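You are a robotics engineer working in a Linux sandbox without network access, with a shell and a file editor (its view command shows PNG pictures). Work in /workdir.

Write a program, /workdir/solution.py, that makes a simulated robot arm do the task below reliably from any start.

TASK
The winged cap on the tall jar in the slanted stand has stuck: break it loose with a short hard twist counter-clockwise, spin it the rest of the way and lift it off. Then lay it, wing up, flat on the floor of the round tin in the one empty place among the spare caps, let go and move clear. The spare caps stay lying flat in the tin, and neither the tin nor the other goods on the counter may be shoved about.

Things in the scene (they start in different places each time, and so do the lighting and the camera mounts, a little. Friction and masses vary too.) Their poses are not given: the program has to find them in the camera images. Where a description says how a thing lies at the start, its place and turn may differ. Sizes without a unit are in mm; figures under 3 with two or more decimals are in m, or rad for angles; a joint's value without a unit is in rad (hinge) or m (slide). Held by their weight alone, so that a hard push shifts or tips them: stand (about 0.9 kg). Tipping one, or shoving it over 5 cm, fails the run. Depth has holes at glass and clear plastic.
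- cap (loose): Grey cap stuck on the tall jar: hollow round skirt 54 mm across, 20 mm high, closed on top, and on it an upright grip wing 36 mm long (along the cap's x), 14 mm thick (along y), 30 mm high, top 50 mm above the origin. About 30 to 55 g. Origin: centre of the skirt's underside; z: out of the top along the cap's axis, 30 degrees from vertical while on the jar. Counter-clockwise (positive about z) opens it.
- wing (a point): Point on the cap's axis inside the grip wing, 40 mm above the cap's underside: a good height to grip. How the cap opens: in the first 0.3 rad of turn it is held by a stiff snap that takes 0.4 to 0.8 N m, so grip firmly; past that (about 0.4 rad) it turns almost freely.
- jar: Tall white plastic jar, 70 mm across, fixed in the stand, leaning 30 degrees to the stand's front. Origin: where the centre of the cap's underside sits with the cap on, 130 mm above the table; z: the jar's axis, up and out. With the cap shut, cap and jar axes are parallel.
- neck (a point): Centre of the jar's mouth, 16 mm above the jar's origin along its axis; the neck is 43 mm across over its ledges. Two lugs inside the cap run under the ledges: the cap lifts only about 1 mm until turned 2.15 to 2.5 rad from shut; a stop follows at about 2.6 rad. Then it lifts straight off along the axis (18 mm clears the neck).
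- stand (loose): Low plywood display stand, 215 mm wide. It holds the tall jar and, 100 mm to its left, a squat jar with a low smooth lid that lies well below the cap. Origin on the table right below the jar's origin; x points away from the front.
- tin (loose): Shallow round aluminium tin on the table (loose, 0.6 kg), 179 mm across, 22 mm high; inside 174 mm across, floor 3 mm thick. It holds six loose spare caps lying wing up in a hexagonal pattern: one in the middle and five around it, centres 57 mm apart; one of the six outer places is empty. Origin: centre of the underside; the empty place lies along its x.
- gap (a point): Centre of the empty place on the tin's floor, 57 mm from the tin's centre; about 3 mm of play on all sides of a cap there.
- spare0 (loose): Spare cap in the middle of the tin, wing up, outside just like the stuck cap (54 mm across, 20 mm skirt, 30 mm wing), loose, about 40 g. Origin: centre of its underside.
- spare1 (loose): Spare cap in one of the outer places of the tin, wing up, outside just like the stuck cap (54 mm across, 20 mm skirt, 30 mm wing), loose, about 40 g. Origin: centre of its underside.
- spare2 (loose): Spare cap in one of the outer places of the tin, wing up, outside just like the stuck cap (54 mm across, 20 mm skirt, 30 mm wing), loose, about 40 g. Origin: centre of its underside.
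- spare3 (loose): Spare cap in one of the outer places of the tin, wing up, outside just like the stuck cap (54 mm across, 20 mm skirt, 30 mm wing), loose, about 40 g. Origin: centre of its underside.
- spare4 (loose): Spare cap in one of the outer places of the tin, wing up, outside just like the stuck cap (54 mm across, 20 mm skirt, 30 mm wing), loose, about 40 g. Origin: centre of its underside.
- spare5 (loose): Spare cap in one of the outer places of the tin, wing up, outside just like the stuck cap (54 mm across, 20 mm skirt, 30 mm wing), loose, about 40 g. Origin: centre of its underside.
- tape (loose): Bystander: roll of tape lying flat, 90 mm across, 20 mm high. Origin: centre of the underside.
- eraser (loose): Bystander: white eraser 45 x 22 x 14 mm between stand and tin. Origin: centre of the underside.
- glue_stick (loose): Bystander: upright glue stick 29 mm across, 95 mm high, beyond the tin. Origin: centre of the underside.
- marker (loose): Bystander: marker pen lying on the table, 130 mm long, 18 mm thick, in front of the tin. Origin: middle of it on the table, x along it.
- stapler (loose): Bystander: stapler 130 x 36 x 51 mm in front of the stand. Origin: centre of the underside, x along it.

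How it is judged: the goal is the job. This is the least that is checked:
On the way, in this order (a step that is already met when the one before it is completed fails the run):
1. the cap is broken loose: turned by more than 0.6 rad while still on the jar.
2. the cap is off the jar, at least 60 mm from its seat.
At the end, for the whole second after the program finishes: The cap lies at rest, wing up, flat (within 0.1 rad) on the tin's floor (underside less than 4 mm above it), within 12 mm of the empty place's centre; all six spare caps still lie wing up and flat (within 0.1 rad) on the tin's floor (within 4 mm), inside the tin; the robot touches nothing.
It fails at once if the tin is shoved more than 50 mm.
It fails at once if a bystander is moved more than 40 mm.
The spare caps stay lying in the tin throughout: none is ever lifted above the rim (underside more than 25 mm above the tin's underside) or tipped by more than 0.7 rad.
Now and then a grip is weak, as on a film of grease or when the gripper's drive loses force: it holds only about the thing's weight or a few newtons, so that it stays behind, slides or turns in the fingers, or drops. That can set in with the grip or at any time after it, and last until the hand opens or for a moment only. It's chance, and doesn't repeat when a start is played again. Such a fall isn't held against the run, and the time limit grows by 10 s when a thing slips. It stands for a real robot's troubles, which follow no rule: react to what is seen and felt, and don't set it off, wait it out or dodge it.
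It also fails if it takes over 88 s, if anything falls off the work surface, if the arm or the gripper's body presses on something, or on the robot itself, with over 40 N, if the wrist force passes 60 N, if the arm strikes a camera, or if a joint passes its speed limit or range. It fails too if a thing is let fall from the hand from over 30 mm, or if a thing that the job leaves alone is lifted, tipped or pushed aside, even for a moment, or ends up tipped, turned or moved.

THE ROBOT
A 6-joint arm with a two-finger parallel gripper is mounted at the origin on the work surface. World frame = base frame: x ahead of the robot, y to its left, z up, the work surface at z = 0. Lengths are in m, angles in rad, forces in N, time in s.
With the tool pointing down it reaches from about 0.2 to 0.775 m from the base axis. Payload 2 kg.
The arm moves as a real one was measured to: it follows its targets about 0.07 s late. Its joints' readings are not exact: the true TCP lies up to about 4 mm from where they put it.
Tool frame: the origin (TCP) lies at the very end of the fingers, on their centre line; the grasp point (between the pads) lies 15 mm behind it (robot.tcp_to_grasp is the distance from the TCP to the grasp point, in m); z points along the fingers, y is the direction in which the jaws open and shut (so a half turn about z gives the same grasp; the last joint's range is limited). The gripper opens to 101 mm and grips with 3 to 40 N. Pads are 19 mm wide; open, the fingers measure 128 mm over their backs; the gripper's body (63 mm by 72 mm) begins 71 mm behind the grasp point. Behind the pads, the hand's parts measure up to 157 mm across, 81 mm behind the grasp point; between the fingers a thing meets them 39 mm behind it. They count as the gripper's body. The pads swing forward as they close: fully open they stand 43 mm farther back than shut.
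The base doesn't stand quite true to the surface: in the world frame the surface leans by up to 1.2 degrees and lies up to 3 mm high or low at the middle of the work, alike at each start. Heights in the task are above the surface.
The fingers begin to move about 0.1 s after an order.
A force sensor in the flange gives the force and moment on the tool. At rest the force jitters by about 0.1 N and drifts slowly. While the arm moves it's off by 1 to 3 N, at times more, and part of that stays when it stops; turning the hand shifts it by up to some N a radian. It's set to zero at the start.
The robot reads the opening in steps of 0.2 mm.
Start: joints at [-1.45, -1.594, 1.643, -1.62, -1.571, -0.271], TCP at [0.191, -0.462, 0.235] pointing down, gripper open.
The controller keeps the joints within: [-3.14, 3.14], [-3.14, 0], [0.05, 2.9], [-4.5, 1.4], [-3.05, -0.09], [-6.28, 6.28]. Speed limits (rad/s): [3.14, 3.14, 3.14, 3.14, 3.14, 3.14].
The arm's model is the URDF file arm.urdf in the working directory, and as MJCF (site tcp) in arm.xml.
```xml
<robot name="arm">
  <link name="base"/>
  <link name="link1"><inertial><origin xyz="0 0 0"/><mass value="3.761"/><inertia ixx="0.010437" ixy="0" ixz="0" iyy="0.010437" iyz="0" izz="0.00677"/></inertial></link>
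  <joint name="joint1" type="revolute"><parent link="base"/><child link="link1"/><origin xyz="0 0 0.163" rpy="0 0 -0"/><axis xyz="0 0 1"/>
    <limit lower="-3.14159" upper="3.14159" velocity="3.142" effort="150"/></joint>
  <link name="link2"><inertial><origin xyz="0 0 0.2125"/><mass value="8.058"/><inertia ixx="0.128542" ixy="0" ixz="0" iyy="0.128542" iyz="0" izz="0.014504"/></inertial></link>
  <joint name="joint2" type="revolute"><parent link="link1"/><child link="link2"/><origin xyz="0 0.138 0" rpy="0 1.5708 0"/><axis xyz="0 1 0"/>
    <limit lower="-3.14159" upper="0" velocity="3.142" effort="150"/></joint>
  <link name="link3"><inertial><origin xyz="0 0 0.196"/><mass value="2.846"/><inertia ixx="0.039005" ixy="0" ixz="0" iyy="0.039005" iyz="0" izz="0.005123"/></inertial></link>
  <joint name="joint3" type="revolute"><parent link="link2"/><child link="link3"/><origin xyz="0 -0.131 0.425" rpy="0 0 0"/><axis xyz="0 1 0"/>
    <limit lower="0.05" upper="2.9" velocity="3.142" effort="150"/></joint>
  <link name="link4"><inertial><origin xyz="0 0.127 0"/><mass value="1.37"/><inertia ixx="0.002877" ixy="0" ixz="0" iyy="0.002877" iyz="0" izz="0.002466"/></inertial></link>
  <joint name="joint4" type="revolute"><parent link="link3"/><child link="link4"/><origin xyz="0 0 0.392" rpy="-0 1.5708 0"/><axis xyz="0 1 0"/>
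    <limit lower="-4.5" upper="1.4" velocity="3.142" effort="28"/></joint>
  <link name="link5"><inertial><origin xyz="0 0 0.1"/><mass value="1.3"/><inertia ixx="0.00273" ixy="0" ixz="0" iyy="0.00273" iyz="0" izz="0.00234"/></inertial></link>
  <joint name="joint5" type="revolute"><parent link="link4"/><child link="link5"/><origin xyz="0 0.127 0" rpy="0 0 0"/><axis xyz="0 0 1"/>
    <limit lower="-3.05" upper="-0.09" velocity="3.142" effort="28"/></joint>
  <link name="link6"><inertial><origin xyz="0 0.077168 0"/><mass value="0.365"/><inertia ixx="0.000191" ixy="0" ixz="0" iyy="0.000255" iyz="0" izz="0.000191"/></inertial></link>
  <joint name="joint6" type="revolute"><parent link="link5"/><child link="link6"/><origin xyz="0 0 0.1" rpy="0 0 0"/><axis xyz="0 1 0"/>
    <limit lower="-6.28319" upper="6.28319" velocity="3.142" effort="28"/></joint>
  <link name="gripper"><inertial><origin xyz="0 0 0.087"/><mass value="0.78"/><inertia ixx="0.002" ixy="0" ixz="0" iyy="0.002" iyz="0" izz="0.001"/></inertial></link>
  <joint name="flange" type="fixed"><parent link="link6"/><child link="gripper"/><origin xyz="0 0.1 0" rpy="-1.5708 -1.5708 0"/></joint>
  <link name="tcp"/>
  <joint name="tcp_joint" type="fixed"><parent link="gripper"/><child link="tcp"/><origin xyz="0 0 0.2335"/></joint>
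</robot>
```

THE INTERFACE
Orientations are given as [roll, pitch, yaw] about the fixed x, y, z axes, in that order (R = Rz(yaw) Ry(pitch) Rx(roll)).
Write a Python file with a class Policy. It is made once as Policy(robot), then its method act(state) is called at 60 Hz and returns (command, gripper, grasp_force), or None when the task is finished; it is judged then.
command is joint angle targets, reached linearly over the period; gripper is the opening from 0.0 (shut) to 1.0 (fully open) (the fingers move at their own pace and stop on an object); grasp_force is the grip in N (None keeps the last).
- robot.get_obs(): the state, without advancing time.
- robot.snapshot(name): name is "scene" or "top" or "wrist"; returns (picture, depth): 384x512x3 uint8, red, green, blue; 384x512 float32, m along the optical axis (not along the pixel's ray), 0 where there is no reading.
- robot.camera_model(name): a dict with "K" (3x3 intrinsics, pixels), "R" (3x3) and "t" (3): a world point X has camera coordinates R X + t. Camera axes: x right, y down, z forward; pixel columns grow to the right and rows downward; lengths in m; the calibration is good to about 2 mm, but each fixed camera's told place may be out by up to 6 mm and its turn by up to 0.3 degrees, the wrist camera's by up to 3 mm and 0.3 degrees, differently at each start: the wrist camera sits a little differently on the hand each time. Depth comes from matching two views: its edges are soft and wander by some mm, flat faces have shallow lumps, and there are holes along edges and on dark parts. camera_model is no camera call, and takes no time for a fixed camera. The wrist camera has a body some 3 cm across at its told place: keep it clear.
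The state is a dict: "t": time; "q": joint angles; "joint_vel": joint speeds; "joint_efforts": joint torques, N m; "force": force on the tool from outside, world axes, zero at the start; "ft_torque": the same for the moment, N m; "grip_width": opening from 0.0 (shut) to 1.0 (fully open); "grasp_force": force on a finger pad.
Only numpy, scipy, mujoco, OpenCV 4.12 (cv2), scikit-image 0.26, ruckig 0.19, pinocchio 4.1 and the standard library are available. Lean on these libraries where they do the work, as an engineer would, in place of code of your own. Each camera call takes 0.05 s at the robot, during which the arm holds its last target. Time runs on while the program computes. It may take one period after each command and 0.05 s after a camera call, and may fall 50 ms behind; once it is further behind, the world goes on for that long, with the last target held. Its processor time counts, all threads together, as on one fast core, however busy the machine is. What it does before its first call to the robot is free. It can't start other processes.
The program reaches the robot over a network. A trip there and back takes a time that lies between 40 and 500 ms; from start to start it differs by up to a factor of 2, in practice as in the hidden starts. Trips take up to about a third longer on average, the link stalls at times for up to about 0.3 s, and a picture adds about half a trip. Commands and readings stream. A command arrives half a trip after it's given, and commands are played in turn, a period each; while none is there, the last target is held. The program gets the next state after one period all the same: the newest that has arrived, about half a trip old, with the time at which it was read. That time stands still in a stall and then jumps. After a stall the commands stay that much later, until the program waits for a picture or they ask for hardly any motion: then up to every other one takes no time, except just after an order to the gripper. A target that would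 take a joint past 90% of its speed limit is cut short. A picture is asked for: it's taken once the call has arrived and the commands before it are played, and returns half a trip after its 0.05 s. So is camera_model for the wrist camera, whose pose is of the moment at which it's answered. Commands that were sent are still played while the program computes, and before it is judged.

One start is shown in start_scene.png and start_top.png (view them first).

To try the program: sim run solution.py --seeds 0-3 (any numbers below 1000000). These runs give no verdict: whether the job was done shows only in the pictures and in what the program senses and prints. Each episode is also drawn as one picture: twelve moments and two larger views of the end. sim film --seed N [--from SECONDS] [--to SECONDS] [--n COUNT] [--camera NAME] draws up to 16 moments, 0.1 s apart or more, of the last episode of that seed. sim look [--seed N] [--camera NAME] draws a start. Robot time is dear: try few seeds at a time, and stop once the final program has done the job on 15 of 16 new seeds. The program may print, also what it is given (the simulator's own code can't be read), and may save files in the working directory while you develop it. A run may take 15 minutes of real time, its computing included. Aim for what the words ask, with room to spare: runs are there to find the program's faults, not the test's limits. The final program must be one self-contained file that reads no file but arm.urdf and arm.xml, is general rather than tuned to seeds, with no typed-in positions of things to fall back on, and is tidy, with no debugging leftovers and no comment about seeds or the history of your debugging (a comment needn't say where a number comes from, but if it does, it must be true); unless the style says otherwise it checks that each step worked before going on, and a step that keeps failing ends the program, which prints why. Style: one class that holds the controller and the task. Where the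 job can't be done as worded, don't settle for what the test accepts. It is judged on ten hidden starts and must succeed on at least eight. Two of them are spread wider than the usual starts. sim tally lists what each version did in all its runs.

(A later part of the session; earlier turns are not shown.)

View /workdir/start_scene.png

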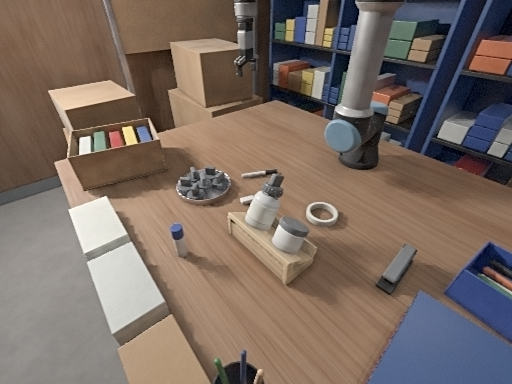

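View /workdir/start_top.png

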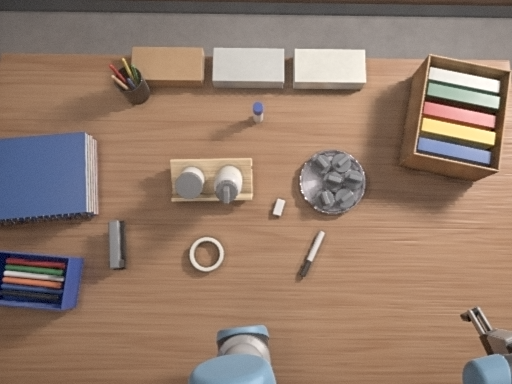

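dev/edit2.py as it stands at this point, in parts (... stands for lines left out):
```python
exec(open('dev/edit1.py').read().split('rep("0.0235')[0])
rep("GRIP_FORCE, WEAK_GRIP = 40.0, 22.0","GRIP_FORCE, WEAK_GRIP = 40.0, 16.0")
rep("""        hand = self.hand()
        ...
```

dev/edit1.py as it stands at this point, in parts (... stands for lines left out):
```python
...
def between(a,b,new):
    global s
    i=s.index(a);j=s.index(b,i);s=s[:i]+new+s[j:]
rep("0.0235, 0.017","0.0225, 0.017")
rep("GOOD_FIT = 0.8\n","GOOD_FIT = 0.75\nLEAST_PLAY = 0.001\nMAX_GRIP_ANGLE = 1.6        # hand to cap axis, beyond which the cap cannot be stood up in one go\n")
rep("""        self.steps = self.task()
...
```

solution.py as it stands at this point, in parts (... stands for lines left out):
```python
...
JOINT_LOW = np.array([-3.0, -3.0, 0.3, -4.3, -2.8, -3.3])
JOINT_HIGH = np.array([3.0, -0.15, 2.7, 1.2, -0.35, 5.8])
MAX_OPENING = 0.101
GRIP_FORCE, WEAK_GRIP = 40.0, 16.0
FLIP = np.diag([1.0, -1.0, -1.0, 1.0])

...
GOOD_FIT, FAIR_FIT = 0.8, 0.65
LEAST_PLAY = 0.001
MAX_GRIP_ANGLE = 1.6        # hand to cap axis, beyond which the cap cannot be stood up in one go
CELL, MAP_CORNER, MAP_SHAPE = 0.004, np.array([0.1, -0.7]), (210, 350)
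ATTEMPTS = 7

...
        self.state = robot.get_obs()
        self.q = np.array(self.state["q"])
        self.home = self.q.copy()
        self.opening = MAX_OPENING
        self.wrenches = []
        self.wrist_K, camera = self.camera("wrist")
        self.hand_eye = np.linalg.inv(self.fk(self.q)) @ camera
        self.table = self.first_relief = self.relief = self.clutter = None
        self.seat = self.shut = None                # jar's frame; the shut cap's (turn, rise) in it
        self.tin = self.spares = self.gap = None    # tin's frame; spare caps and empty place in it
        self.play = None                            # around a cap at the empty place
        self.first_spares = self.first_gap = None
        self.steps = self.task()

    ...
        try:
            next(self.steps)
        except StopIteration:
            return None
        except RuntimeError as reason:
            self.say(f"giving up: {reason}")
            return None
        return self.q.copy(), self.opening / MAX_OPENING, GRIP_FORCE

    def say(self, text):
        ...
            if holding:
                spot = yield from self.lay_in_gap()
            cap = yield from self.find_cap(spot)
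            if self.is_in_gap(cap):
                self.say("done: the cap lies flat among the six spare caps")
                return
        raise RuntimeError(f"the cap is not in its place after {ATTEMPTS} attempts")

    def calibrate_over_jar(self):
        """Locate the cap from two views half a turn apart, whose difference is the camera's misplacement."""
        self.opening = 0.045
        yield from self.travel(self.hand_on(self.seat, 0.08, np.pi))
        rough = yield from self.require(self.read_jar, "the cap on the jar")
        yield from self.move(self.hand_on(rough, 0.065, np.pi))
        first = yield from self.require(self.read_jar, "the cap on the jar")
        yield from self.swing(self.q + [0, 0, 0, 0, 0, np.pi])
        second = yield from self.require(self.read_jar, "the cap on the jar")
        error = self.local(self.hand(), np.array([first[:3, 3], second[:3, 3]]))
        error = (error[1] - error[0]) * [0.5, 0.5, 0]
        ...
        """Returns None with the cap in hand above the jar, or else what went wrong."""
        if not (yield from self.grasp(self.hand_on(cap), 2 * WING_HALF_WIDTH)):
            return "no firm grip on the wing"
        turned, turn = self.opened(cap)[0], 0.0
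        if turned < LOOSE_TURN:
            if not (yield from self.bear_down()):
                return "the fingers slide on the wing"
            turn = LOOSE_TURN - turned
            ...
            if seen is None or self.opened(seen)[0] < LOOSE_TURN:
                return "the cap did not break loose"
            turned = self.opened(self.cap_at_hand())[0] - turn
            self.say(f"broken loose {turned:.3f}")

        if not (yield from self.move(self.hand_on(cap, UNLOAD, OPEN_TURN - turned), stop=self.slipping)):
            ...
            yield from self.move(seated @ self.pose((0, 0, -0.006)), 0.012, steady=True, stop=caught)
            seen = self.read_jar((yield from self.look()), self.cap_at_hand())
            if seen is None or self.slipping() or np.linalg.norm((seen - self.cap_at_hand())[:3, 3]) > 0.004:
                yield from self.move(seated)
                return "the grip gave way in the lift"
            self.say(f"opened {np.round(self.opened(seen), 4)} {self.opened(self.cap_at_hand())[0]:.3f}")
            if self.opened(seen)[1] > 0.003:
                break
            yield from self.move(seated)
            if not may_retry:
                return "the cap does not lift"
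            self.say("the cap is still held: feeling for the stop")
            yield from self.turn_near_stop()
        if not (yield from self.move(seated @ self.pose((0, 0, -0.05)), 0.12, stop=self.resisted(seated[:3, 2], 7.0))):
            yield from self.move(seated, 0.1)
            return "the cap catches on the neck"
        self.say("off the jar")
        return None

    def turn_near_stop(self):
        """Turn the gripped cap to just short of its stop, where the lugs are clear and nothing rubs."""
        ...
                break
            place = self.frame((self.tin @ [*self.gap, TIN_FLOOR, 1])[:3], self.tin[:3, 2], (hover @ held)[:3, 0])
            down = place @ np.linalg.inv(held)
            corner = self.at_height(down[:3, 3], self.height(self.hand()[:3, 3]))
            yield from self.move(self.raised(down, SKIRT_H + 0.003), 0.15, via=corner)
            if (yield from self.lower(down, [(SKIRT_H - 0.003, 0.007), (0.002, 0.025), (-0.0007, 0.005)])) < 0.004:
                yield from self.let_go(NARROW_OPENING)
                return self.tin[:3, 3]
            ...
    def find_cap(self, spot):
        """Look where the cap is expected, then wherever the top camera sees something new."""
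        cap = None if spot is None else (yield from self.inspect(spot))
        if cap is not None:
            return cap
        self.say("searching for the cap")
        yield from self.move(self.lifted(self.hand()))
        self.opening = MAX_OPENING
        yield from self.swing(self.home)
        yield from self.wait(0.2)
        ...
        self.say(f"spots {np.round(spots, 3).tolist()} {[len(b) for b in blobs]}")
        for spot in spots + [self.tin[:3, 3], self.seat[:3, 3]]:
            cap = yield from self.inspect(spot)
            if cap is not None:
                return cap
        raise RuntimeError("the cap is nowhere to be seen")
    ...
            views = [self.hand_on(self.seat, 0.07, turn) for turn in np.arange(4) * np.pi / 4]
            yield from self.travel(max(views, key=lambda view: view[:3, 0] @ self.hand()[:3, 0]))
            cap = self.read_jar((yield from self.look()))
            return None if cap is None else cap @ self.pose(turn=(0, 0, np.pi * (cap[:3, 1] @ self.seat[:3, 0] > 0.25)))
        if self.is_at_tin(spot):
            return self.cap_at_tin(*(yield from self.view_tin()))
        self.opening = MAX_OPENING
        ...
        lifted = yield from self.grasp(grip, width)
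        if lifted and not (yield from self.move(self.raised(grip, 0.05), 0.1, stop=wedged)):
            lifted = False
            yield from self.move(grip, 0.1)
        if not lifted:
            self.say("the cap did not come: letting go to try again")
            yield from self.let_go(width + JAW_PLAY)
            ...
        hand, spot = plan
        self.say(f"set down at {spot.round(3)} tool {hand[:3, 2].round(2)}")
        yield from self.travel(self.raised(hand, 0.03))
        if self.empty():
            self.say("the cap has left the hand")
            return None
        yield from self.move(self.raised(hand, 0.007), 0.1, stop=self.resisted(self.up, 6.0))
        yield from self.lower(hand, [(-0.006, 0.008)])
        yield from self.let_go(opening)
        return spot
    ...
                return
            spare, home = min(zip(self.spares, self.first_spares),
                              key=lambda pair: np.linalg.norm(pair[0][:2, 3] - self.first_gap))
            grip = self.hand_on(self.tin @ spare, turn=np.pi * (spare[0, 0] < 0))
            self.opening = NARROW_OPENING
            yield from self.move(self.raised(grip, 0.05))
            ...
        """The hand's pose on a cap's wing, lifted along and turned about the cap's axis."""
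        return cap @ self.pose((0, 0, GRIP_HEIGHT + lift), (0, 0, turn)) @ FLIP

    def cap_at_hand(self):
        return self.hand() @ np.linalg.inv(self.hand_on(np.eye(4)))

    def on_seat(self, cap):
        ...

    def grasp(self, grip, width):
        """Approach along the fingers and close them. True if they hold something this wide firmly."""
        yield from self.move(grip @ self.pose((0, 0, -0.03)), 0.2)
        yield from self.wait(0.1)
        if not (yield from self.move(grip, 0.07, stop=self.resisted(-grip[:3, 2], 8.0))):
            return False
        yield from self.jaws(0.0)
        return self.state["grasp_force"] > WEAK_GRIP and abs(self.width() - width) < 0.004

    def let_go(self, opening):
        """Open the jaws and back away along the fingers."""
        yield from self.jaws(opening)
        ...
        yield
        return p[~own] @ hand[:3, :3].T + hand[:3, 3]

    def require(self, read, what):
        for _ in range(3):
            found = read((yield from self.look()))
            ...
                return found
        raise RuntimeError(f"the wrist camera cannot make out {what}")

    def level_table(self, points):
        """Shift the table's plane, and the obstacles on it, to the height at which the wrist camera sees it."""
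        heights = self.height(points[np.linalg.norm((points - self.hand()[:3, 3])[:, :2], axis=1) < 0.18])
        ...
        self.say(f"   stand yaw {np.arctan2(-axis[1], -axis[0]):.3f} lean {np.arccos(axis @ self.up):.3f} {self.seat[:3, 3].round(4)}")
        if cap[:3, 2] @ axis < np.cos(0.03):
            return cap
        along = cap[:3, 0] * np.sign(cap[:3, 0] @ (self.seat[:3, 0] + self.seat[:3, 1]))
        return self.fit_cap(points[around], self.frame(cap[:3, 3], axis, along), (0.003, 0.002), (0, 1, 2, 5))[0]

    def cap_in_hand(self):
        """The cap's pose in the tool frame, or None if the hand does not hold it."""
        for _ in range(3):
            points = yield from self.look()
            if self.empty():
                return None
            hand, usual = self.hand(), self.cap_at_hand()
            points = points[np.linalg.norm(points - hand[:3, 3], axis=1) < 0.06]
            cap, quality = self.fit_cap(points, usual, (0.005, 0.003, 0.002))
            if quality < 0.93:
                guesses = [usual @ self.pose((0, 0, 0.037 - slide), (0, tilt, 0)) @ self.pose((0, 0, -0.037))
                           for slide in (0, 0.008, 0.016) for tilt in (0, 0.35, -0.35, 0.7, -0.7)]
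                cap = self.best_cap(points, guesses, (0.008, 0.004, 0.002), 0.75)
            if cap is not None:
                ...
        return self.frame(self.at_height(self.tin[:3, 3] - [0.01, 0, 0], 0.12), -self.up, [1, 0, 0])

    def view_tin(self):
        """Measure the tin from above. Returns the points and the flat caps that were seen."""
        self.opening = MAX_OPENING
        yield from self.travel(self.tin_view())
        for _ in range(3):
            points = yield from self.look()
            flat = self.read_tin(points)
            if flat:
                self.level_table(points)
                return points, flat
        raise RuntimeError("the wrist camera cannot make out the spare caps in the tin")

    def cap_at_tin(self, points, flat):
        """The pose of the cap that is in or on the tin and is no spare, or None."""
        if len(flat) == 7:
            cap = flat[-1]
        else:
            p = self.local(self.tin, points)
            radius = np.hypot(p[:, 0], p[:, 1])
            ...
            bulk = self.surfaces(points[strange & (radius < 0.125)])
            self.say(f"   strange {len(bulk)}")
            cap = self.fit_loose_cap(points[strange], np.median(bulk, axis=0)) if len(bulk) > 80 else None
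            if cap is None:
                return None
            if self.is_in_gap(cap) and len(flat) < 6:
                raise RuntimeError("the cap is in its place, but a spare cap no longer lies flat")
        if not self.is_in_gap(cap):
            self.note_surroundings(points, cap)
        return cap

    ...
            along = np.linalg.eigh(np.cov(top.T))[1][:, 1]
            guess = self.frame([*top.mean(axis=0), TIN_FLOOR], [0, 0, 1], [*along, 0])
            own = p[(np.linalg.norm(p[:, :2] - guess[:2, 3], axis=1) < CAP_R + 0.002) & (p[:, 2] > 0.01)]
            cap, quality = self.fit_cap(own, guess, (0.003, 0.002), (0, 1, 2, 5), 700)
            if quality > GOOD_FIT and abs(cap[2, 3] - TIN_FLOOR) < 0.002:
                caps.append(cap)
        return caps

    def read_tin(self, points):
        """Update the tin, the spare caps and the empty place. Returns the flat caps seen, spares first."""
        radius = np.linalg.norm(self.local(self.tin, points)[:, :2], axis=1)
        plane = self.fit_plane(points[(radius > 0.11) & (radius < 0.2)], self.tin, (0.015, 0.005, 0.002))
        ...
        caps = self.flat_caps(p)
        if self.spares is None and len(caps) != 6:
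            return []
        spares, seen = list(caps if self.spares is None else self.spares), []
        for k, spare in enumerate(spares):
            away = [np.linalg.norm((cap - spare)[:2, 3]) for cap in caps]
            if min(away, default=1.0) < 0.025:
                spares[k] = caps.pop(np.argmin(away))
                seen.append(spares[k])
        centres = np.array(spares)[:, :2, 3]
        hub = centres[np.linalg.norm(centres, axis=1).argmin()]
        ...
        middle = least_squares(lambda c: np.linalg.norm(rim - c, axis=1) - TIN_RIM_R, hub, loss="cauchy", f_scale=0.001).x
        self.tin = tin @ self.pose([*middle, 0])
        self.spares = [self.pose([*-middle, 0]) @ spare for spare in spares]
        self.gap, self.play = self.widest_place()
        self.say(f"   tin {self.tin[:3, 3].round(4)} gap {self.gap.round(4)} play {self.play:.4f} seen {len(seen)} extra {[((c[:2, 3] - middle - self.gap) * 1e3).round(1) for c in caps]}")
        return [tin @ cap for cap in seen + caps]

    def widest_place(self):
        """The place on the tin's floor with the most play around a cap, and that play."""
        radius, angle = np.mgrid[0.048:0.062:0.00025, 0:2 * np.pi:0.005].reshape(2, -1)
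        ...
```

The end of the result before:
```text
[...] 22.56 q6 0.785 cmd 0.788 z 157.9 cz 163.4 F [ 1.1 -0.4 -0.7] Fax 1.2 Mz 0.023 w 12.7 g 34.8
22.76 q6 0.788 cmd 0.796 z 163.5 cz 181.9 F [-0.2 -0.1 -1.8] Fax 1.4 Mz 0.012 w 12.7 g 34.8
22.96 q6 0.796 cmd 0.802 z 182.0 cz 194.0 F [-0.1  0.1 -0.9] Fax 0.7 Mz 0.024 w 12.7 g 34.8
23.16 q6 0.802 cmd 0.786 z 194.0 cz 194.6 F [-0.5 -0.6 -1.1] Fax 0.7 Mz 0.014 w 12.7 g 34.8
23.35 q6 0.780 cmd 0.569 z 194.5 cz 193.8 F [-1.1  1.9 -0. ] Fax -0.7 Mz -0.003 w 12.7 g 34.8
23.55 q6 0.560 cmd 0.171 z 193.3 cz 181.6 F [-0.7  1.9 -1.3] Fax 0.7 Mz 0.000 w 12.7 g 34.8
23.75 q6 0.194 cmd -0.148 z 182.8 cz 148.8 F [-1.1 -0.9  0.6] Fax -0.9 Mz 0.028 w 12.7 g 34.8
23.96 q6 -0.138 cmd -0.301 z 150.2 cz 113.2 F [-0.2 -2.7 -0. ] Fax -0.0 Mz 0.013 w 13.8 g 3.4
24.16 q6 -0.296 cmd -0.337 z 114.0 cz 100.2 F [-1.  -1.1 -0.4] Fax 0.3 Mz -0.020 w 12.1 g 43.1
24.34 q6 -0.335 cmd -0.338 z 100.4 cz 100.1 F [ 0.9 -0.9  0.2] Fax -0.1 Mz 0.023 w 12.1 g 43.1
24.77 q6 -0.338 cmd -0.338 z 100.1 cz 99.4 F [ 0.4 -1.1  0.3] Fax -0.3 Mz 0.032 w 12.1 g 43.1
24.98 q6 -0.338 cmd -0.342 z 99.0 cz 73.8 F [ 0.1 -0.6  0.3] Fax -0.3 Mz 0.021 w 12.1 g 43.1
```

```bash
cd /workdir; cat > dev/edit4.py <<'E'
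exec(open('dev/edit1.py').read().split('rep("0.0235')[0])
rep("GRIP_FORCE, WEAK_GRIP = 40.0, 16.0","FIRM_GRIP, WEAK_GRIP = 40.0, 16.0\nLIGHT_GRIP = 12.0           # for setting down: a cap that lands early slides in the fingers")
rep("self.opening / MAX_OPENING, GRIP_FORCE","self.opening / MAX_OPENING, self.grip_force")
rep("        self.opening = MAX_OPENING\n        self.wrenches","        self.opening, self.grip_force = MAX_OPENING, FIRM_GRIP\n        self.wrenches")
rep("""        yield from self.move(grip @ self.pose((0, 0, -0.03)), 0.2)
""","""        self.grip_force = FIRM_GRIP
        yield from self.move(grip @ self.pose((0, 0, -0.03)), 0.2)
""")
rep("""            corner = self.at_height(down[:3, 3], self.height(self.hand()[:3, 3]))
""","""            corner = self.at_height(down[:3, 3], self.height(self.hand()[:3, 3]))
            self.grip_force = LIGHT_GRIP
""")
rep("[(SKIRT_H - 0.003, 0.007), (0.002, 0.025), (-0.0007, 0.005)]","[(0.002, 0.01), (-0.0007, 0.005)]")
rep("""        yield from self.move(self.raised(hand, 0.007), 0.1, stop=self.resisted(self.up, 6.0))
""","""        self.grip_force = LIGHT_GRIP
        yield from self.wait(0.2)
        yield from self.move(self.raised(hand, 0.007), 0.06, stop=self.resisted(self.up, 6.0))
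""")
rep("""                yield from self.move(seated)
                return "the grip gave way in the lift"
""","""                return "the grip gave way in the lift"
""")
rep("""            yield from self.move(seated)
            if not may_retry""","""            yield from self.put_back(seated)
            if not may_retry""")
rep("            yield from self.move(seated, 0.1)\n","            yield from self.put_back(seated)\n")
rep("            yield from self.move(grip, 0.1)\n","            yield from self.put_back(grip)\n")
rep("""        self.say("off the jar")
        return None
""","""        if self.empty():
            return "the cap stayed behind"
        self.say("off the jar")
        return None
""")
rep("""    def let_go(self""",'''    def put_back(self, pose):
        """Undo a lift that was resisted, without pressing on what is held."""
        yield from self.move(pose, 0.012, steady=True, stop=self.resisted(self.up, 12.0))

    def let_go(self''')
rep("""        turned, turn = self.opened(cap)[0], 0.0
        if turned < LOOSE_TURN:
""","""        (turned, rise), turn = self.opened(cap), 0.0
        if rise > FREE_RISE:
            turned = OPEN_TURN
        elif turned < LOOSE_TURN:
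""")
rep("self.opened(seen)[1] > 0.003","self.opened(seen)[1] > FREE_RISE")
rep("0.6, 2.58\n","0.6, 2.58\nFREE_RISE = 0.003           # more than the lugs allow\n")
rep("for slide in (0, 0.008, 0.016)","for slide in (0, 0.007, 0.014, 0.021)")
# wing direction
rep("""        rough = yield from self.require(self.read_jar, "the cap on the jar")
""","""        rough = yield from self.cap_on_jar(self.seat[:3, 0])
""")
rep("""first = yield from self.require(self.read_jar, "the cap on the jar")""","first = yield from self.cap_on_jar(rough[:3, 0])")
rep("""second = yield from self.require(self.read_jar, "the cap on the jar")""","second = yield from self.cap_on_jar(rough[:3, 0])")
between("    def require(self","    def level_table",'''    def cap_on_jar(self, wing_direction):
        for _ in range(3):
            cap = self.read_jar((yield from self.look()))
            if cap is not None:
                return self.facing(cap, wing_direction)
        raise RuntimeError("the wrist camera cannot make out the cap on the jar")

''')
rep("""            return None if cap is None else cap @ self.pose(turn=(0, 0, np.pi * (cap[:3, 1] @ self.seat[:3, 0] > 0.25)))
""","""            half_open = self.seat @ self.pose(turn=(0, 0, self.shut[0] + OPEN_TURN / 2))
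            return None if cap is None else self.facing(cap, half_open[:3, 0])
""")
rep("""        along = cap[:3, 0] * np.sign(cap[:3, 0] @ (self.seat[:3, 0] + self.seat[:3, 1]))
        return self.fit_cap(points[around], self.frame(cap[:3, 3], axis, along), (0.003, 0.002), (0, 1, 2, 5))[0]
""","""        return self.fit_cap(points[around], self.frame(cap[:3, 3], axis, cap[:3, 0]), (0.003, 0.002), SLIDE_AND_SPIN)[0]
""")
rep("(0.003, 0.002), (0, 1, 2, 5), 700)","(0.003, 0.002), SLIDE_AND_SPIN, 700)")
rep("CELL, MAP_CORNER","SLIDE_AND_SPIN = (0, 1, 2, 5)   # the freedoms of a fit that keeps the cap's axis\nCELL, MAP_CORNER")
rep("self.hand_on(self.tin @ spare, turn=np.pi * (spare[0, 0] < 0))","self.hand_on(self.facing(self.tin @ spare, self.hand()[:3, 0]))")
rep("""    def cap_at_hand(self):
""",'''    def facing(self, cap, direction):
        """Of the two poses half a turn apart that look alike, the one whose x is nearer to a direction."""
        return cap if cap[:3, 0] @ direction > 0 else cap @ self.pose(turn=(0, 0, np.pi))

    def cap_at_hand(self):
        """The pose of a cap that is gripped as planned."""
''')
# spare count
rep("""            if self.is_in_gap(cap):
                self.say("done: the cap lies flat among the six spare caps")
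                return
""","""            if self.is_in_gap(cap):
                if self.spares_seen < 6:
                    yield from self.view_tin()
                if self.spares_seen < 6:
                    raise RuntimeError("the cap is in its place, but not all spare caps are seen lying flat")
                self.say("done: the cap lies flat among the six spare caps")
                return
""")
rep("""        self.play = None                            # around a cap at the empty place
""","""        self.play, self.spares_seen = None, 0       # room around a cap there; spares last seen flat
""")
rep("""            flat = self.read_tin(points)
            if flat:
                self.level_table(points)
                return points, flat
""","""            others = self.read_tin(points)
            if others is not None:
                self.level_table(points)
                return points, others
""")
rep("Returns the points and the flat caps that were seen.","Returns the points and the flat caps in it that are no spares.")
rep("def cap_at_tin(self, points, flat):","def cap_at_tin(self, points, others):")
rep("""        if len(flat) == 7:
            cap = flat[-1]
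""","""        if others:
            cap = others[0]
""")
rep("""            if cap is None:
                return None
            if self.is_in_gap(cap) and len(flat) < 6:
                raise RuntimeError("the cap is in its place, but a spare cap no longer lies flat")
        if not self.is_in_gap(cap):
""","""        if cap is not None:
""")
i=s.index("    def read_tin");j=s.index("    def widest_place")
b=s[i:j].replace("return []","return None").replace("Returns the flat caps seen, spares first.","Returns any other flat caps; None on failure.")
b=b.replace("spares, seen = list(caps if self.spares is None else self.spares), []","spares, seen = list(caps if self.spares is None else self.spares), 0").replace("seen.append(spares[k])","seen += 1").replace("for cap in seen + caps]","for cap in caps]")
b=b.replace("        self.gap, self.play =","        self.spares_seen = seen\n        self.gap, self.play =")
s=s[:i]+b+s[j:]
# development prints out
s=re.sub(r'\n *self\.say\(f"(   |camera offset|bearing|opened|lowered|spots|grip width|set down at).*','',s)
rep('self.say(f"broken loose {turned:.3f}")','self.say("broken loose")')
open('solution.py','w').write(s)
E
python dev/edit4.py; awk 'length>120{print FILENAME": "FNR": "length}' solution.py; cat solution.py
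```

```text
solution.py: 334: 122
solution.py: 375: 122
solution.py: 882: 123
solution.py: 1014: 121
solution.py: 1032: 122
"""Twist the winged cap off the leaning jar and lay it in the tin's empty place.

The top camera finds jar and tin roughly; the wrist camera then fits a model of the cap to its depth
points. After every attempt the cap is looked for again, and the work goes on from where it lies.
Poses are 4x4 matrices in the world frame. Methods that take time are generators that yield once a period.
"""
import itertools

import cv2
import mujoco
import numpy as np
from scipy import ndimage
from scipy.optimize import least_squares
from scipy.spatial.transform import Rotation

DT = 1 / 60
JOINT_SPEED, TOP_JOINT_SPEED = 2.2, 2.6
JOINT_LOW = np.array([-3.0, -3.0, 0.3, -4.3, -2.8, -3.3])
JOINT_HIGH = np.array([3.0, -0.15, 2.7, 1.2, -0.35, 5.8])
MAX_OPENING = 0.101
FIRM_GRIP, WEAK_GRIP = 40.0, 16.0
LIGHT_GRIP = 12.0           # for setting down: a cap that lands early slides in the fingers
FLIP = np.diag([1.0, -1.0, -1.0, 1.0])

CAP_R, SKIRT_H, CAP_H = 0.027, 0.020, 0.050
HOLLOW_R, HOLLOW_H = 0.0225, 0.017
WING_HALF_LENGTH, WING_HALF_WIDTH = 0.018, 0.007
TIN_INNER_R, TIN_RIM_R, TIN_FLOOR, TIN_H = 0.087, 0.088, 0.003, 0.022
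PITCH = 0.057
JAR_R, JAR_LEAN, SEAT_HEIGHT = 0.035, np.radians(30), 0.130
BOARD_DEPTH = 0.0915        # from the seat down the jar's axis to the stand's slanted board
LYING_TILT = np.radians(124)    # of a cap that rests on skirt and wing
LOOSE_TURN, OPEN_TURN = 0.6, 2.58
FREE_RISE = 0.003           # more than the lugs allow

GRIP_HEIGHT = 0.025         # fingertips above the cap's underside
UNLOAD = 0.0005             # lift that takes the pads' push off a gripped cap
JAW_PLAY = 0.013            # opening to spare around what is gripped
NARROW_OPENING = 0.027      # frees a wing without reaching its neighbours in the tin
BEARING_FORCE = 25.0        # keeps the stand from sliding while the snap is broken
TRAVEL_HEIGHT = 0.25
GOOD_FIT, FAIR_FIT = 0.8, 0.65
LEAST_PLAY = 0.001
MAX_GRIP_ANGLE = 1.6        # hand to cap axis, beyond which the cap cannot be stood up in one go
SLIDE_AND_SPIN = (0, 1, 2, 5)   # the freedoms of a fit that keeps the cap's axis
CELL, MAP_CORNER, MAP_SHAPE = 0.004, np.array([0.1, -0.7]), (210, 350)
ATTEMPTS = 7


class Policy:
    def __init__(self, robot):
        self.model = mujoco.MjModel.from_xml_path("arm.xml")
        self.data = mujoco.MjData(self.model)
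        self.robot = robot
        self.state = robot.get_obs()
        self.q = np.array(self.state["q"])
        self.home = self.q.copy()
        self.opening, self.grip_force = MAX_OPENING, FIRM_GRIP
        self.wrenches = []
        self.wrist_K, camera = self.camera("wrist")
        self.hand_eye = np.linalg.inv(self.fk(self.q)) @ camera
        self.table = self.first_relief = self.relief = self.clutter = None
        self.seat = self.shut = None                # jar's frame; the shut cap's (turn, rise) in it
        self.tin = self.spares = self.gap = None    # tin's frame; spare caps and empty place in it
        self.play, self.spares_seen = None, 0       # room around a cap there; spares last seen flat
        self.first_spares = self.first_gap = None
        self.steps = self.task()

    def act(self, state):
        self.state = state
        self.wrenches = self.wrenches[-7:] + [np.r_[state["force"], state["ft_torque"]]]
        try:
            next(self.steps)
        except StopIteration:
            return None
        except RuntimeError as reason:
            self.say(f"giving up: {reason}")
            return None
        return self.q.copy(), self.opening / MAX_OPENING, self.grip_force

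    def say(self, text):
        print(f"[{self.state['t']:5.1f} s] {text}")

    # ------------------------------------------------------------------ the task

    def task(self):
        self.survey()
        yield from self.view_tin()
        self.first_spares, self.first_gap = self.spares, self.gap
        cap = yield from self.calibrate_over_jar()
        for _ in range(ATTEMPTS):
            if self.play < LEAST_PLAY and not self.is_at_tin(cap[:3, 3]):
                yield from self.restore_spares()
            if self.is_on_jar(cap):
                holding = yield from self.take_off_jar(cap)
                spot = self.seat[:3, 3]
            else:
                holding, spot = yield from self.pick_up(cap)
            if holding:
                spot = yield from self.lay_in_gap()
            cap = yield from self.find_cap(spot)
            if self.is_in_gap(cap):
                if self.spares_seen < 6:
                    yield from self.view_tin()
                if self.spares_seen < 6:
                    raise RuntimeError("the cap is in its place, but not all spare caps are seen lying flat")
                self.say("done: the cap lies flat among the six spare caps")
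                return
        raise RuntimeError(f"the cap is not in its place after {ATTEMPTS} attempts")

    def calibrate_over_jar(self):
        """Locate the cap from two views half a turn apart, whose difference is the camera's misplacement."""
        self.opening = 0.045
        yield from self.travel(self.hand_on(self.seat, 0.08, np.pi))
        rough = yield from self.cap_on_jar(self.seat[:3, 0])
        yield from self.move(self.hand_on(rough, 0.065, np.pi))
        first = yield from self.cap_on_jar(rough[:3, 0])
        yield from self.swing(self.q + [0, 0, 0, 0, 0, np.pi])
        second = yield from self.cap_on_jar(rough[:3, 0])
        error = self.local(self.hand(), np.array([first[:3, 3], second[:3, 3]]))
        error = (error[1] - error[0]) * [0.5, 0.5, 0]
        if np.linalg.norm(error) > 0.008:
            raise RuntimeError("the two views of the cap disagree")
        self.hand_eye[:3, 3] -= error
        self.tin[:3, 3] -= self.tin_view()[:3, :3] @ error
        mean = (first + second) / 2
        cap = self.frame(mean[:3, 3], mean[:3, 2], mean[:3, 0])
        self.shut = self.on_seat(cap)
        return cap

    def take_off_jar(self, cap):
        """Grip the wing, open the cap and lift it clear. Lets go and returns False if that fails."""
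        yield from self.move(self.hand_on(cap, 0.035))
        trouble = yield from self.unscrew(cap)
        if trouble:
            self.say(f"{trouble}: letting go to try again")
            yield from self.let_go(0.05)
        return not trouble

    def unscrew(self, cap):
        """Returns None with the cap in hand above the jar, or else what went wrong."""
        if not (yield from self.grasp(self.hand_on(cap), 2 * WING_HALF_WIDTH)):
            return "no firm grip on the wing"
        (turned, rise), turn = self.opened(cap), 0.0
        if rise > FREE_RISE:
            turned = OPEN_TURN
        elif turned < LOOSE_TURN:
            if not (yield from self.bear_down()):
                return "the fingers slide on the wing"
            turn = LOOSE_TURN - turned
            twisted = yield from self.move(self.hand() @ self.pose(turn=(0, 0, -turn)), stop=self.slipping)
            turn += 0.2
            if not (twisted and (yield from self.move(self.hand_on(cap, UNLOAD, turn), stop=self.slipping))):
                return "the grip gave way in the twist"
            seen = self.read_jar((yield from self.look()), self.cap_at_hand())
            if seen is None or self.opened(seen)[0] < LOOSE_TURN:
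                return "the cap did not break loose"
            turned = self.opened(self.cap_at_hand())[0] - turn
            self.say("broken loose")

        if not (yield from self.move(self.hand_on(cap, UNLOAD, OPEN_TURN - turned), stop=self.slipping)):
            return "the grip gave way in the spin"
        for may_retry in (True, False):
            seated = self.hand()
            yield from self.wait(0.25)
            caught = self.resisted(seated[:3, 2], 5.0)
            yield from self.move(seated @ self.pose((0, 0, -0.006)), 0.012, steady=True, stop=caught)
            seen = self.read_jar((yield from self.look()), self.cap_at_hand())
            if seen is None or self.slipping() or np.linalg.norm((seen - self.cap_at_hand())[:3, 3]) > 0.004:
                return "the grip gave way in the lift"
            if self.opened(seen)[1] > FREE_RISE:
                break
            yield from self.put_back(seated)
            if not may_retry:
                return "the cap does not lift"
            self.say("the cap is still held: feeling for the stop")
            yield from self.turn_near_stop()
        if not (yield from self.move(seated @ self.pose((0, 0, -0.05)), 0.12, stop=self.resisted(seated[:3, 2], 7.0))):
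            yield from self.put_back(seated)
            return "the cap catches on the neck"
        if self.empty():
            return "the cap stayed behind"
        self.say("off the jar")
        return None

    def turn_near_stop(self):
        """Turn the gripped cap to just short of its stop, where the lugs are clear and nothing rubs."""
        yield from self.move(self.hand() @ self.pose(turn=(0, 0, 0.1)))
        yield from self.wait(0.3)
        start, rest = self.hand(), self.wrench(8)
        def at_stop():
            return self.slipping() or (self.wrench() - rest)[3:] @ start[:3, 2] > 0.12
        yield from self.move(start @ self.pose(turn=(0, 0, -0.4)), turn_speed=0.15, steady=True, stop=at_stop)
        x = self.fk(self.state["q"])[:3, 0] @ start[:3, :3]
        yield from self.move(start @ self.pose(turn=(0, 0, np.arctan2(x[1], x[0]) + 0.07)))

    def bear_down(self):
        """Load the gripped cap towards the stand's feet. Returns False if the force does not build up."""
        start, rest = self.hand(), self.wrench(8)
        direction = 0.75 * self.up - 0.25 * start[:3, 2]
        shift = np.zeros(3)
        while not self.slipping() and np.linalg.norm(shift) < 0.006:
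            force = (self.wrench() - rest)[:3]
            if force @ direction > 0.8 * BEARING_FORCE:
                return True
            shift += 2.2e-4 * DT * (force - BEARING_FORCE * direction)
            self.q = self.ik(self.pose(shift) @ start, self.q)
            yield
        return False

    def lay_in_gap(self):
        """Carry the cap to the empty place and set it down. Returns where to look for it next."""
        hand = self.hand()
        for yaw in (0, 0.5, -0.5, 1, -1, 1.5, -1.5):
            place = self.tin @ self.pose([*self.gap, TIN_FLOOR], (0, 0, yaw))
            if self.is_clear(self.hand_on(place), NARROW_OPENING, self.clutter[self.height(self.clutter) > 0.07]):
                break
        else:
            raise RuntimeError("no room for the hand over the empty place")
        hover = self.hand_on(place, 0.065)
        if self.height(hand[:3, 3]) > 0.17 and np.abs(self.reach(hover) - self.q)[5] < 2.5:
            corner = self.at_height(hover[:3, 3], self.height(hand[:3, 3]))
            yield from self.move(hover, 0.55, via=corner, stop=self.empty)
        else:
            yield from self.travel(hover)
        for tries_left in (2, 1, 0):
            held = yield from self.cap_in_hand()
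            if held is None:
                self.say("the cap has left the hand")
                return None
            if held[2, 2] > -np.cos(0.4) or self.play < LEAST_PLAY or not tries_left:
                break
            place = self.frame((self.tin @ [*self.gap, TIN_FLOOR, 1])[:3], self.tin[:3, 2], (hover @ held)[:3, 0])
            down = place @ np.linalg.inv(held)
            corner = self.at_height(down[:3, 3], self.height(self.hand()[:3, 3]))
            self.grip_force = LIGHT_GRIP
            yield from self.move(self.raised(down, SKIRT_H + 0.003), 0.15, via=corner)
            if (yield from self.lower(down, [(0.002, 0.01), (-0.0007, 0.005)])) < 0.004:
                yield from self.let_go(NARROW_OPENING)
                return self.tin[:3, 3]
            self.say("the cap caught on the way down: measuring again")
            yield from self.move(hover, 0.15)
            yield from self.move(hover @ self.pose((-0.05, 0, -0.03)), via=(hover @ [0, 0, -0.03, 1])[:3])
            self.read_tin((yield from self.look()))
        self.say("the cap cannot go in like this: setting it down first")
        return (yield from self.set_down(self.plan_set_down(held, 2 * WING_HALF_WIDTH), NARROW_OPENING))

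    def lower(self, goal, stages):
        """Descend on a goal in (height, speed) stages until something is touched. Returns the height reached."""
        yield from self.wait(0.2)
        touched = self.resisted(self.up, 3.5)
        for height, speed in stages:
            if (yield from self.move(self.raised(goal, height), speed, steady=True, stop=touched)):
                yield from self.wait(0.2)
            if touched():
                height = (self.fk(self.state["q"]) - goal)[:3, 3] @ self.up
                yield from self.move(self.raised(goal, height), 0.05, steady=True)
                break
        return height

    # ------------------------------------------------------------------ a cap that got away

    def find_cap(self, spot):
        """Look where the cap is expected, then wherever the top camera sees something new."""
        cap = None if spot is None else (yield from self.inspect(spot))
        if cap is not None:
            return cap
        self.say("searching for the cap")
        yield from self.move(self.lifted(self.hand()))
        self.opening = MAX_OPENING
        yield from self.swing(self.home)
        yield from self.wait(0.2)
        self.map_counter(self.top_cloud())
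        growth = self.relief - ndimage.maximum_filter(self.first_relief, 3)
        new = (growth > 0.01) & (self.relief < 0.2) & (ndimage.maximum_filter(self.first_relief, 3) > -1)
        labels, count = ndimage.label(ndimage.binary_opening(ndimage.binary_closing(new), np.ones((3, 3))))
        blobs = sorted((np.argwhere(labels == k + 1) for k in range(count)),
                       key=lambda blob: abs(np.log(len(blob) * CELL ** 2 / (np.pi * CAP_R ** 2))))
        spots = [self.at_height(self.cell_centre(b.mean(axis=0)), np.median(self.relief[tuple(b.T)]))
                 for b in blobs[:2] if len(b) > 20]
        for spot in spots + [self.tin[:3, 3], self.seat[:3, 3]]:
            cap = yield from self.inspect(spot)
            if cap is not None:
                return cap
        raise RuntimeError("the cap is nowhere to be seen")

    def inspect(self, spot):
        """Take a close look around a spot. Returns the cap's pose, or None."""
        if np.linalg.norm(spot - self.seat[:3, 3]) < 0.05:
            self.opening = 0.045
            views = [self.hand_on(self.seat, 0.07, turn) for turn in np.arange(4) * np.pi / 4]
            yield from self.travel(max(views, key=lambda view: view[:3, 0] @ self.hand()[:3, 0]))
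            cap = self.read_jar((yield from self.look()))
            half_open = self.seat @ self.pose(turn=(0, 0, self.shut[0] + OPEN_TURN / 2))
            return None if cap is None else self.facing(cap, half_open[:3, 0])
< truncated lines 301-781 >
...linalg.norm(points - peak, axis=1) < 0.11]
            for yaw in np.radians(np.arange(0, 360, 10)):
                front = self.table[:3, :2] @ [np.cos(yaw), np.sin(yaw)]
                seat = self.frame(peak - 0.01 * front, np.cos(JAR_LEAN) * self.up + np.sin(JAR_LEAN) * front, front)
                p = self.local(seat, near)
                body = np.maximum(np.hypot(p[:, 0], p[:, 1]) - JAR_R, p[:, 2] + 0.012)
                support = np.sum(np.abs(np.minimum(self.cap_distance(p), body)) < 0.006)
                if support > most:
                    best, most = seat, support
        if best is None:
            raise RuntimeError("the top camera does not see the tall jar")
        return best

    # ------------------------------------------------------------------ wrist camera

    def look(self):
        """Let the arm settle and return the wrist camera's points, less those of the hand itself."""
        yield from self.wait(0.2)
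        p = self.cloud(self.robot.snapshot("wrist")[1], self.wrist_K, self.hand_eye)
        own = p[:, 2] < -0.05
        close = ~own & (p[:, 2] < 0.005)
        own[close] = self.inside_hand(p[close], self.hand_boxes(self.width() + 0.004), 0.003)
        hand = self.hand()
        yield
        return p[~own] @ hand[:3, :3].T + hand[:3, 3]

    def cap_on_jar(self, wing_direction):
        for _ in range(3):
            cap = self.read_jar((yield from self.look()))
            if cap is not None:
                return self.facing(cap, wing_direction)
        raise RuntimeError("the wrist camera cannot make out the cap on the jar")

    def level_table(self, points):
        """Shift the table's plane, and the obstacles on it, to the height at which the wrist camera sees it."""
        heights = self.height(points[np.linalg.norm((points - self.hand()[:3, 3])[:, :2], axis=1) < 0.18])
        heights = heights[np.abs(heights) < 0.014]
        if len(heights) > 5000:
            self.table = self.raised(self.table, np.median(heights))
            self.clutter = self.clutter + np.median(heights) * self.up

    @staticmethod
    def surfaces(points):
        """One point for each well filled 3 mm cube, which leaves out the stray points at depth edges."""
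        cubes = (points // 0.003).astype(int) @ [1000000, 1000, 1]
        _, first, count = np.unique(cubes, return_index=True, return_counts=True)
        return points[first[count >= 6]]

    def fit_plane(self, points, guess, bands):
        """Refine a plane (a frame's xy) on the points within narrowing bands around it."""
        points = points[::max(1, len(points) // 6000)]
        for band in bands:
            near = points[np.abs(self.local(guess, points)[:, 2]) < band]
            if len(near) < 100:
                return None
            normal = np.linalg.eigh(np.cov(near.T))[1][:, 0]
            guess = self.frame(near.mean(axis=0), normal * np.sign(normal @ guess[:3, 2]), guess[:3, 0])
        return guess

    @staticmethod
    def cap_distance(p, hollow=False):
        """Signed distance to the cap's surface from points in its frame."""
        def solid(*sides):
            sides = np.array(sides)
            return np.sqrt((np.maximum(sides, 0) ** 2).sum(axis=0)) + np.minimum(sides.max(axis=0), 0)
        x, y, z = p.T
        r = np.hypot(x, y)
        skirt = solid(r - CAP_R, np.abs(z - SKIRT_H / 2) - SKIRT_H / 2)
        wing = solid(np.abs(x) - WING_HALF_LENGTH, np.abs(y) - WING_HALF_WIDTH, np.abs(z - CAP_H + 0.02) - 0.02)
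        distance = np.minimum(skirt, wing)
        return np.maximum(distance, -solid(r - HOLLOW_R, z - HOLLOW_H)) if hollow else distance

    def fit_cap(self, points, cap, bands, free=(0, 1, 2, 3, 4, 5), count=1200):
        """Robust Gauss-Newton fit of the cap's pose. Returns it with the share of nearby points it explains."""
        free, hollow = list(free), cap[2, 2] < 0.2
        floor = -np.inf if hollow else 0.003
        points = points[np.linalg.norm(points - cap[:3, 3] - 0.02 * cap[:3, 2], axis=1) < 0.04 + 2 * bands[0]]
        p = self.local(cap, points)
        points = points[(self.cap_distance(p) < 2 * bands[0] + 0.002) & (p[:, 2] > floor)]
        if len(points) < 100:
            return cap, 0.0
        points = points[::max(1, len(points) // count)]
        damping = np.diag(np.array([1, 1, 1, 1e-3, 1e-3, 1e-3])[free])
        for band in np.repeat(bands, 4):
            p = self.local(cap, points)
            probes = self.cap_distance(np.vstack([p, *(p + 1e-5 * e for e in np.eye(3))]), hollow).reshape(4, -1)
            d, normal = probes[0], (probes[1:] - probes[0]).T / 1e-5
            J = np.column_stack([normal, np.cross(p, normal)])[:, free]
            weighted = J.T / (1 + (2 * d / band) ** 2) ** 2
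            step = np.zeros(6)
            step[free] = np.linalg.solve(weighted @ J + damping, weighted @ d)
            cap = cap @ self.pose(step[:3], step[3:])
        p = self.local(cap, points)
        close = (self.cap_distance(p) < 0.006) & (p[:, 2] > floor)
        fits = close & (np.abs(self.cap_distance(p, hollow)) < 0.0015)
        wing = p[:, 2] > SKIRT_H + 0.005
        least = 0.06 * close.sum() + 5
        if (fits & ~wing).sum() < least or (not hollow and (fits & wing).sum() < least):
            return cap, 0.0
        return cap, fits[close].mean()

    def best_cap(self, points, guesses, bands, least=GOOD_FIT):
        """The cap's pose from the best of several guesses, or None if even that fits badly."""
        sample = points[::max(1, len(points) // 1500)]
        def support(cap):
            p = self.local(cap, sample)
            return 2 * np.sum(np.abs(self.cap_distance(p, cap[2, 2] < 0.2)) < 0.002) - np.sum(self.cap_distance(p) < 0.005)
        rough = max((self.fit_cap(sample, guess, bands, count=250)[0] for guess in guesses), key=support)
        cap, quality = self.fit_cap(points, rough, (0.004, 0.002))
        return cap if quality > least else None

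    def read_jar(self, points, expected=None):
        """Fit the cap on the jar and update the jar's frame from the stand's board. Returns the cap or None."""
        p = self.local(self.seat, points)
        radius = np.hypot(p[:, 0], p[:, 1])
        around = (radius < 0.06) & (p[:, 2] > -0.02) & (p[:, 2] < 0.08)
        if around.sum() < 500:
            return None
        if expected is None:
            p = p[around]
            top = np.median(p[p[:, 2] > np.percentile(p[:, 2], 97) - 0.006], axis=0)
            guesses = [self.seat @ self.pose(top - [0, 0, CAP_H], (0, 0, a)) for a in np.arange(4) * np.pi / 4]
        else:
            guesses = [expected]
        cap = self.best_cap(points[around], guesses, (0.006, 0.004, 0.002))
        if cap is None or cap[:3, 2] @ self.seat[:3, 2] < np.cos(0.45):
            return cap
        board = self.fit_plane(points[(radius > 0.045) & (radius < 0.15) & (self.height(points) > 0.015)],
                               cap @ self.pose((0, 0, -BOARD_DEPTH - 0.003)),
                               (0.015, 0.008, 0.006, 0.004, 0.004, 0.003, 0.002, 0.002))
        if board is None:
            return None
        axis = board[:3, 2]
        rise = self.local(board, cap[:3, 3])[2] - BOARD_DEPTH
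        self.seat = self.frame(cap[:3, 3] - rise * axis, axis, -self.up)
        if cap[:3, 2] @ axis < np.cos(0.03):
            return cap
        return self.fit_cap(points[around], self.frame(cap[:3, 3], axis, cap[:3, 0]), (0.003, 0.002), SLIDE_AND_SPIN)[0]

    def cap_in_hand(self):
        """The cap's pose in the tool frame, or None if the hand does not hold it."""
        for _ in range(3):
            points = yield from self.look()
            if self.empty():
                return None
            hand, usual = self.hand(), self.cap_at_hand()
            points = points[np.linalg.norm(points - hand[:3, 3], axis=1) < 0.06]
            cap, quality = self.fit_cap(points, usual, (0.005, 0.003, 0.002))
            if quality < 0.93:
                guesses = [usual @ self.pose((0, 0, 0.037 - slide), (0, tilt, 0)) @ self.pose((0, 0, -0.037))
                           for slide in (0, 0.007, 0.014, 0.021) for tilt in (0, 0.35, -0.35, 0.7, -0.7)]
                cap = self.best_cap(points, guesses, (0.008, 0.004, 0.002), 0.75)
            if cap is not None:
                held = np.linalg.inv(hand) @ cap
                return held
        raise RuntimeError("cannot see how the cap sits in the hand")

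    def fit_loose_cap(self, points, spot):
        """Fit a cap that lies any way up near a spot."""
        near = points[np.linalg.norm((points - spot)[:, :2], axis=1) < 0.065]
        x, y, z = self.local(self.seat, near).T
        near = near[(np.hypot(x, y) > JAR_R + 0.004) | (z > SKIRT_H) | (z < -BOARD_DEPTH)]
        core = near[np.linalg.norm((near - spot)[:, :2], axis=1) < 0.04]
        if len(core) < 400:
            return None
        middle = self.pose(np.median(core, axis=0) - 0.008 * self.up)
        attitudes = [(0, tilt, roll) for tilt in (0, np.pi) for roll in np.arange(4) * np.pi / 4]
        attitudes += itertools.product(np.arange(8) * np.pi / 4, (0.7, 1.55, 2.15), (0, np.pi / 2))
        guesses = [middle @ self.pose(turn=Rotation.from_euler("ZYZ", a).as_rotvec()) @ self.pose((0, 0, -0.02))
                   for a in attitudes]
        return self.best_cap(near, guesses, (0.016, 0.008, 0.004), FAIR_FIT)

    def note_surroundings(self, points, cap):
        """Replace the obstacle points around a loose cap by the wrist camera's finer ones."""
        def is_near(p):
            return np.linalg.norm((p - cap[:3, 3])[:, :2], axis=1) < 0.08
        points = points[is_near(points) & (self.height(points) > 0.008)]
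        points = points[self.cap_distance(self.local(cap, points)) > 0.004]
        kept = ~is_near(self.clutter) | ((self.height(self.clutter) > 0.07) &
                                         (self.cap_distance(self.local(cap, self.clutter)) > 0.02))
        self.clutter = np.vstack([self.clutter[kept], self.surfaces(points)])

    def tin_view(self):
        return self.frame(self.at_height(self.tin[:3, 3] - [0.01, 0, 0], 0.12), -self.up, [1, 0, 0])

    def view_tin(self):
        """Measure the tin from above. Returns the points and the flat caps in it that are no spares."""
        self.opening = MAX_OPENING
        yield from self.travel(self.tin_view())
        for _ in range(3):
            points = yield from self.look()
            others = self.read_tin(points)
            if others is not None:
                self.level_table(points)
                return points, others
        raise RuntimeError("the wrist camera cannot make out the spare caps in the tin")

    def cap_at_tin(self, points, others):
        """The pose of the cap that is in or on the tin and is no spare, or None."""
        if others:
            cap = others[0]
        else:
            p = self.local(self.tin, points)
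            radius = np.hypot(p[:, 0], p[:, 1])
            on_rim = (np.abs(radius - TIN_RIM_R) < 0.004) & (p[:, 2] < TIN_H + 0.002)
            strange = (radius < 0.15) & (p[:, 2] > 0.008) & ~on_rim
            for spare in self.spares:
                strange[strange] = self.cap_distance(self.local(spare, p[strange])) > 0.0025
            bulk = self.surfaces(points[strange & (radius < 0.125)])
            cap = self.fit_loose_cap(points[strange], np.median(bulk, axis=0)) if len(bulk) > 80 else None
        if cap is not None:
            self.note_surroundings(points, cap)
        return cap

    def flat_caps(self, p):
        """The caps that lie wing up on the tin's floor, from points in the tin's frame."""
        tops = p[np.abs(p[:, 2] - TIN_FLOOR - CAP_H) < 0.004, :2]
        index = tuple(((tops + 0.13) / 0.002).astype(int).T)
        grid = np.zeros((130, 130), bool)
        grid[index] = True
        labels, count = ndimage.label(grid)
        caps = []
        for k in np.nonzero(np.bincount(labels.ravel())[1:] > 70)[0]:
            top = tops[labels[index] == k + 1]
            along = np.linalg.eigh(np.cov(top.T))[1][:, 1]
            guess = self.frame([*top.mean(axis=0), TIN_FLOOR], [0, 0, 1], [*along, 0])
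            own = p[(np.linalg.norm(p[:, :2] - guess[:2, 3], axis=1) < CAP_R + 0.002) & (p[:, 2] > 0.01)]
            cap, quality = self.fit_cap(own, guess, (0.003, 0.002), SLIDE_AND_SPIN, 700)
            if quality > GOOD_FIT and abs(cap[2, 3] - TIN_FLOOR) < 0.002:
                caps.append(cap)
        return caps

    def read_tin(self, points):
        """Update the tin, the spare caps and the empty place. Returns any other flat caps; None on failure."""
        radius = np.linalg.norm(self.local(self.tin, points)[:, :2], axis=1)
        plane = self.fit_plane(points[(radius > 0.11) & (radius < 0.2)], self.tin, (0.015, 0.005, 0.002))
        if plane is None:
            return None
        tin = self.frame(self.tin[:3, 3] - self.local(plane, self.tin[:3, 3])[2] * plane[:3, 2], plane[:3, 2], [1, 0, 0])
        p = self.local(tin, points[radius < 0.12])
        caps = self.flat_caps(p)
        if self.spares is None and len(caps) != 6:
            return None
        spares, seen = list(caps if self.spares is None else self.spares), 0
        for k, spare in enumerate(spares):
            away = [np.linalg.norm((cap - spare)[:2, 3]) for cap in caps]
            if min(away, default=1.0) < 0.025:
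                spares[k] = caps.pop(np.argmin(away))
                seen += 1
        centres = np.array(spares)[:, :2, 3]
        hub = centres[np.linalg.norm(centres, axis=1).argmin()]
        rim = p[np.abs(p[:, 2] - TIN_H + 0.002) < 0.003, :2]
        rim = rim[np.abs(np.linalg.norm(rim - hub, axis=1) - TIN_RIM_R - 0.002) < 0.006]
        rim = rim[np.linalg.norm(rim[:, None] - centres, axis=2).min(axis=1) > CAP_R + 0.003]
        if len(rim) < 100:
            return None
        middle = least_squares(lambda c: np.linalg.norm(rim - c, axis=1) - TIN_RIM_R, hub, loss="cauchy", f_scale=0.001).x
        self.tin = tin @ self.pose([*middle, 0])
        self.spares = [self.pose([*-middle, 0]) @ spare for spare in spares]
        self.spares_seen = seen
        self.gap, self.play = self.widest_place()
        return [tin @ cap for cap in caps]

    def widest_place(self):
        """The place on the tin's floor with the most play around a cap, and that play."""
        radius, angle = np.mgrid[0.048:0.062:0.00025, 0:2 * np.pi:0.005].reshape(2, -1)
        places = np.column_stack([radius * np.cos(angle), radius * np.sin(angle)])
        play = TIN_INNER_R - CAP_R - radius
        if self.first_gap is not None:
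            play[np.linalg.norm(places - self.first_gap, axis=1) > 0.005] = -np.inf
        for spare in self.spares:
            play = np.minimum(play, np.hypot(*(places - spare[:2, 3]).T) - 2 * CAP_R)
        best = np.linalg.norm(places - places[play.argmax()], axis=1) < 0.02
        return places[best & (play > play.max() - 0.001)].mean(axis=0), play.max()
```

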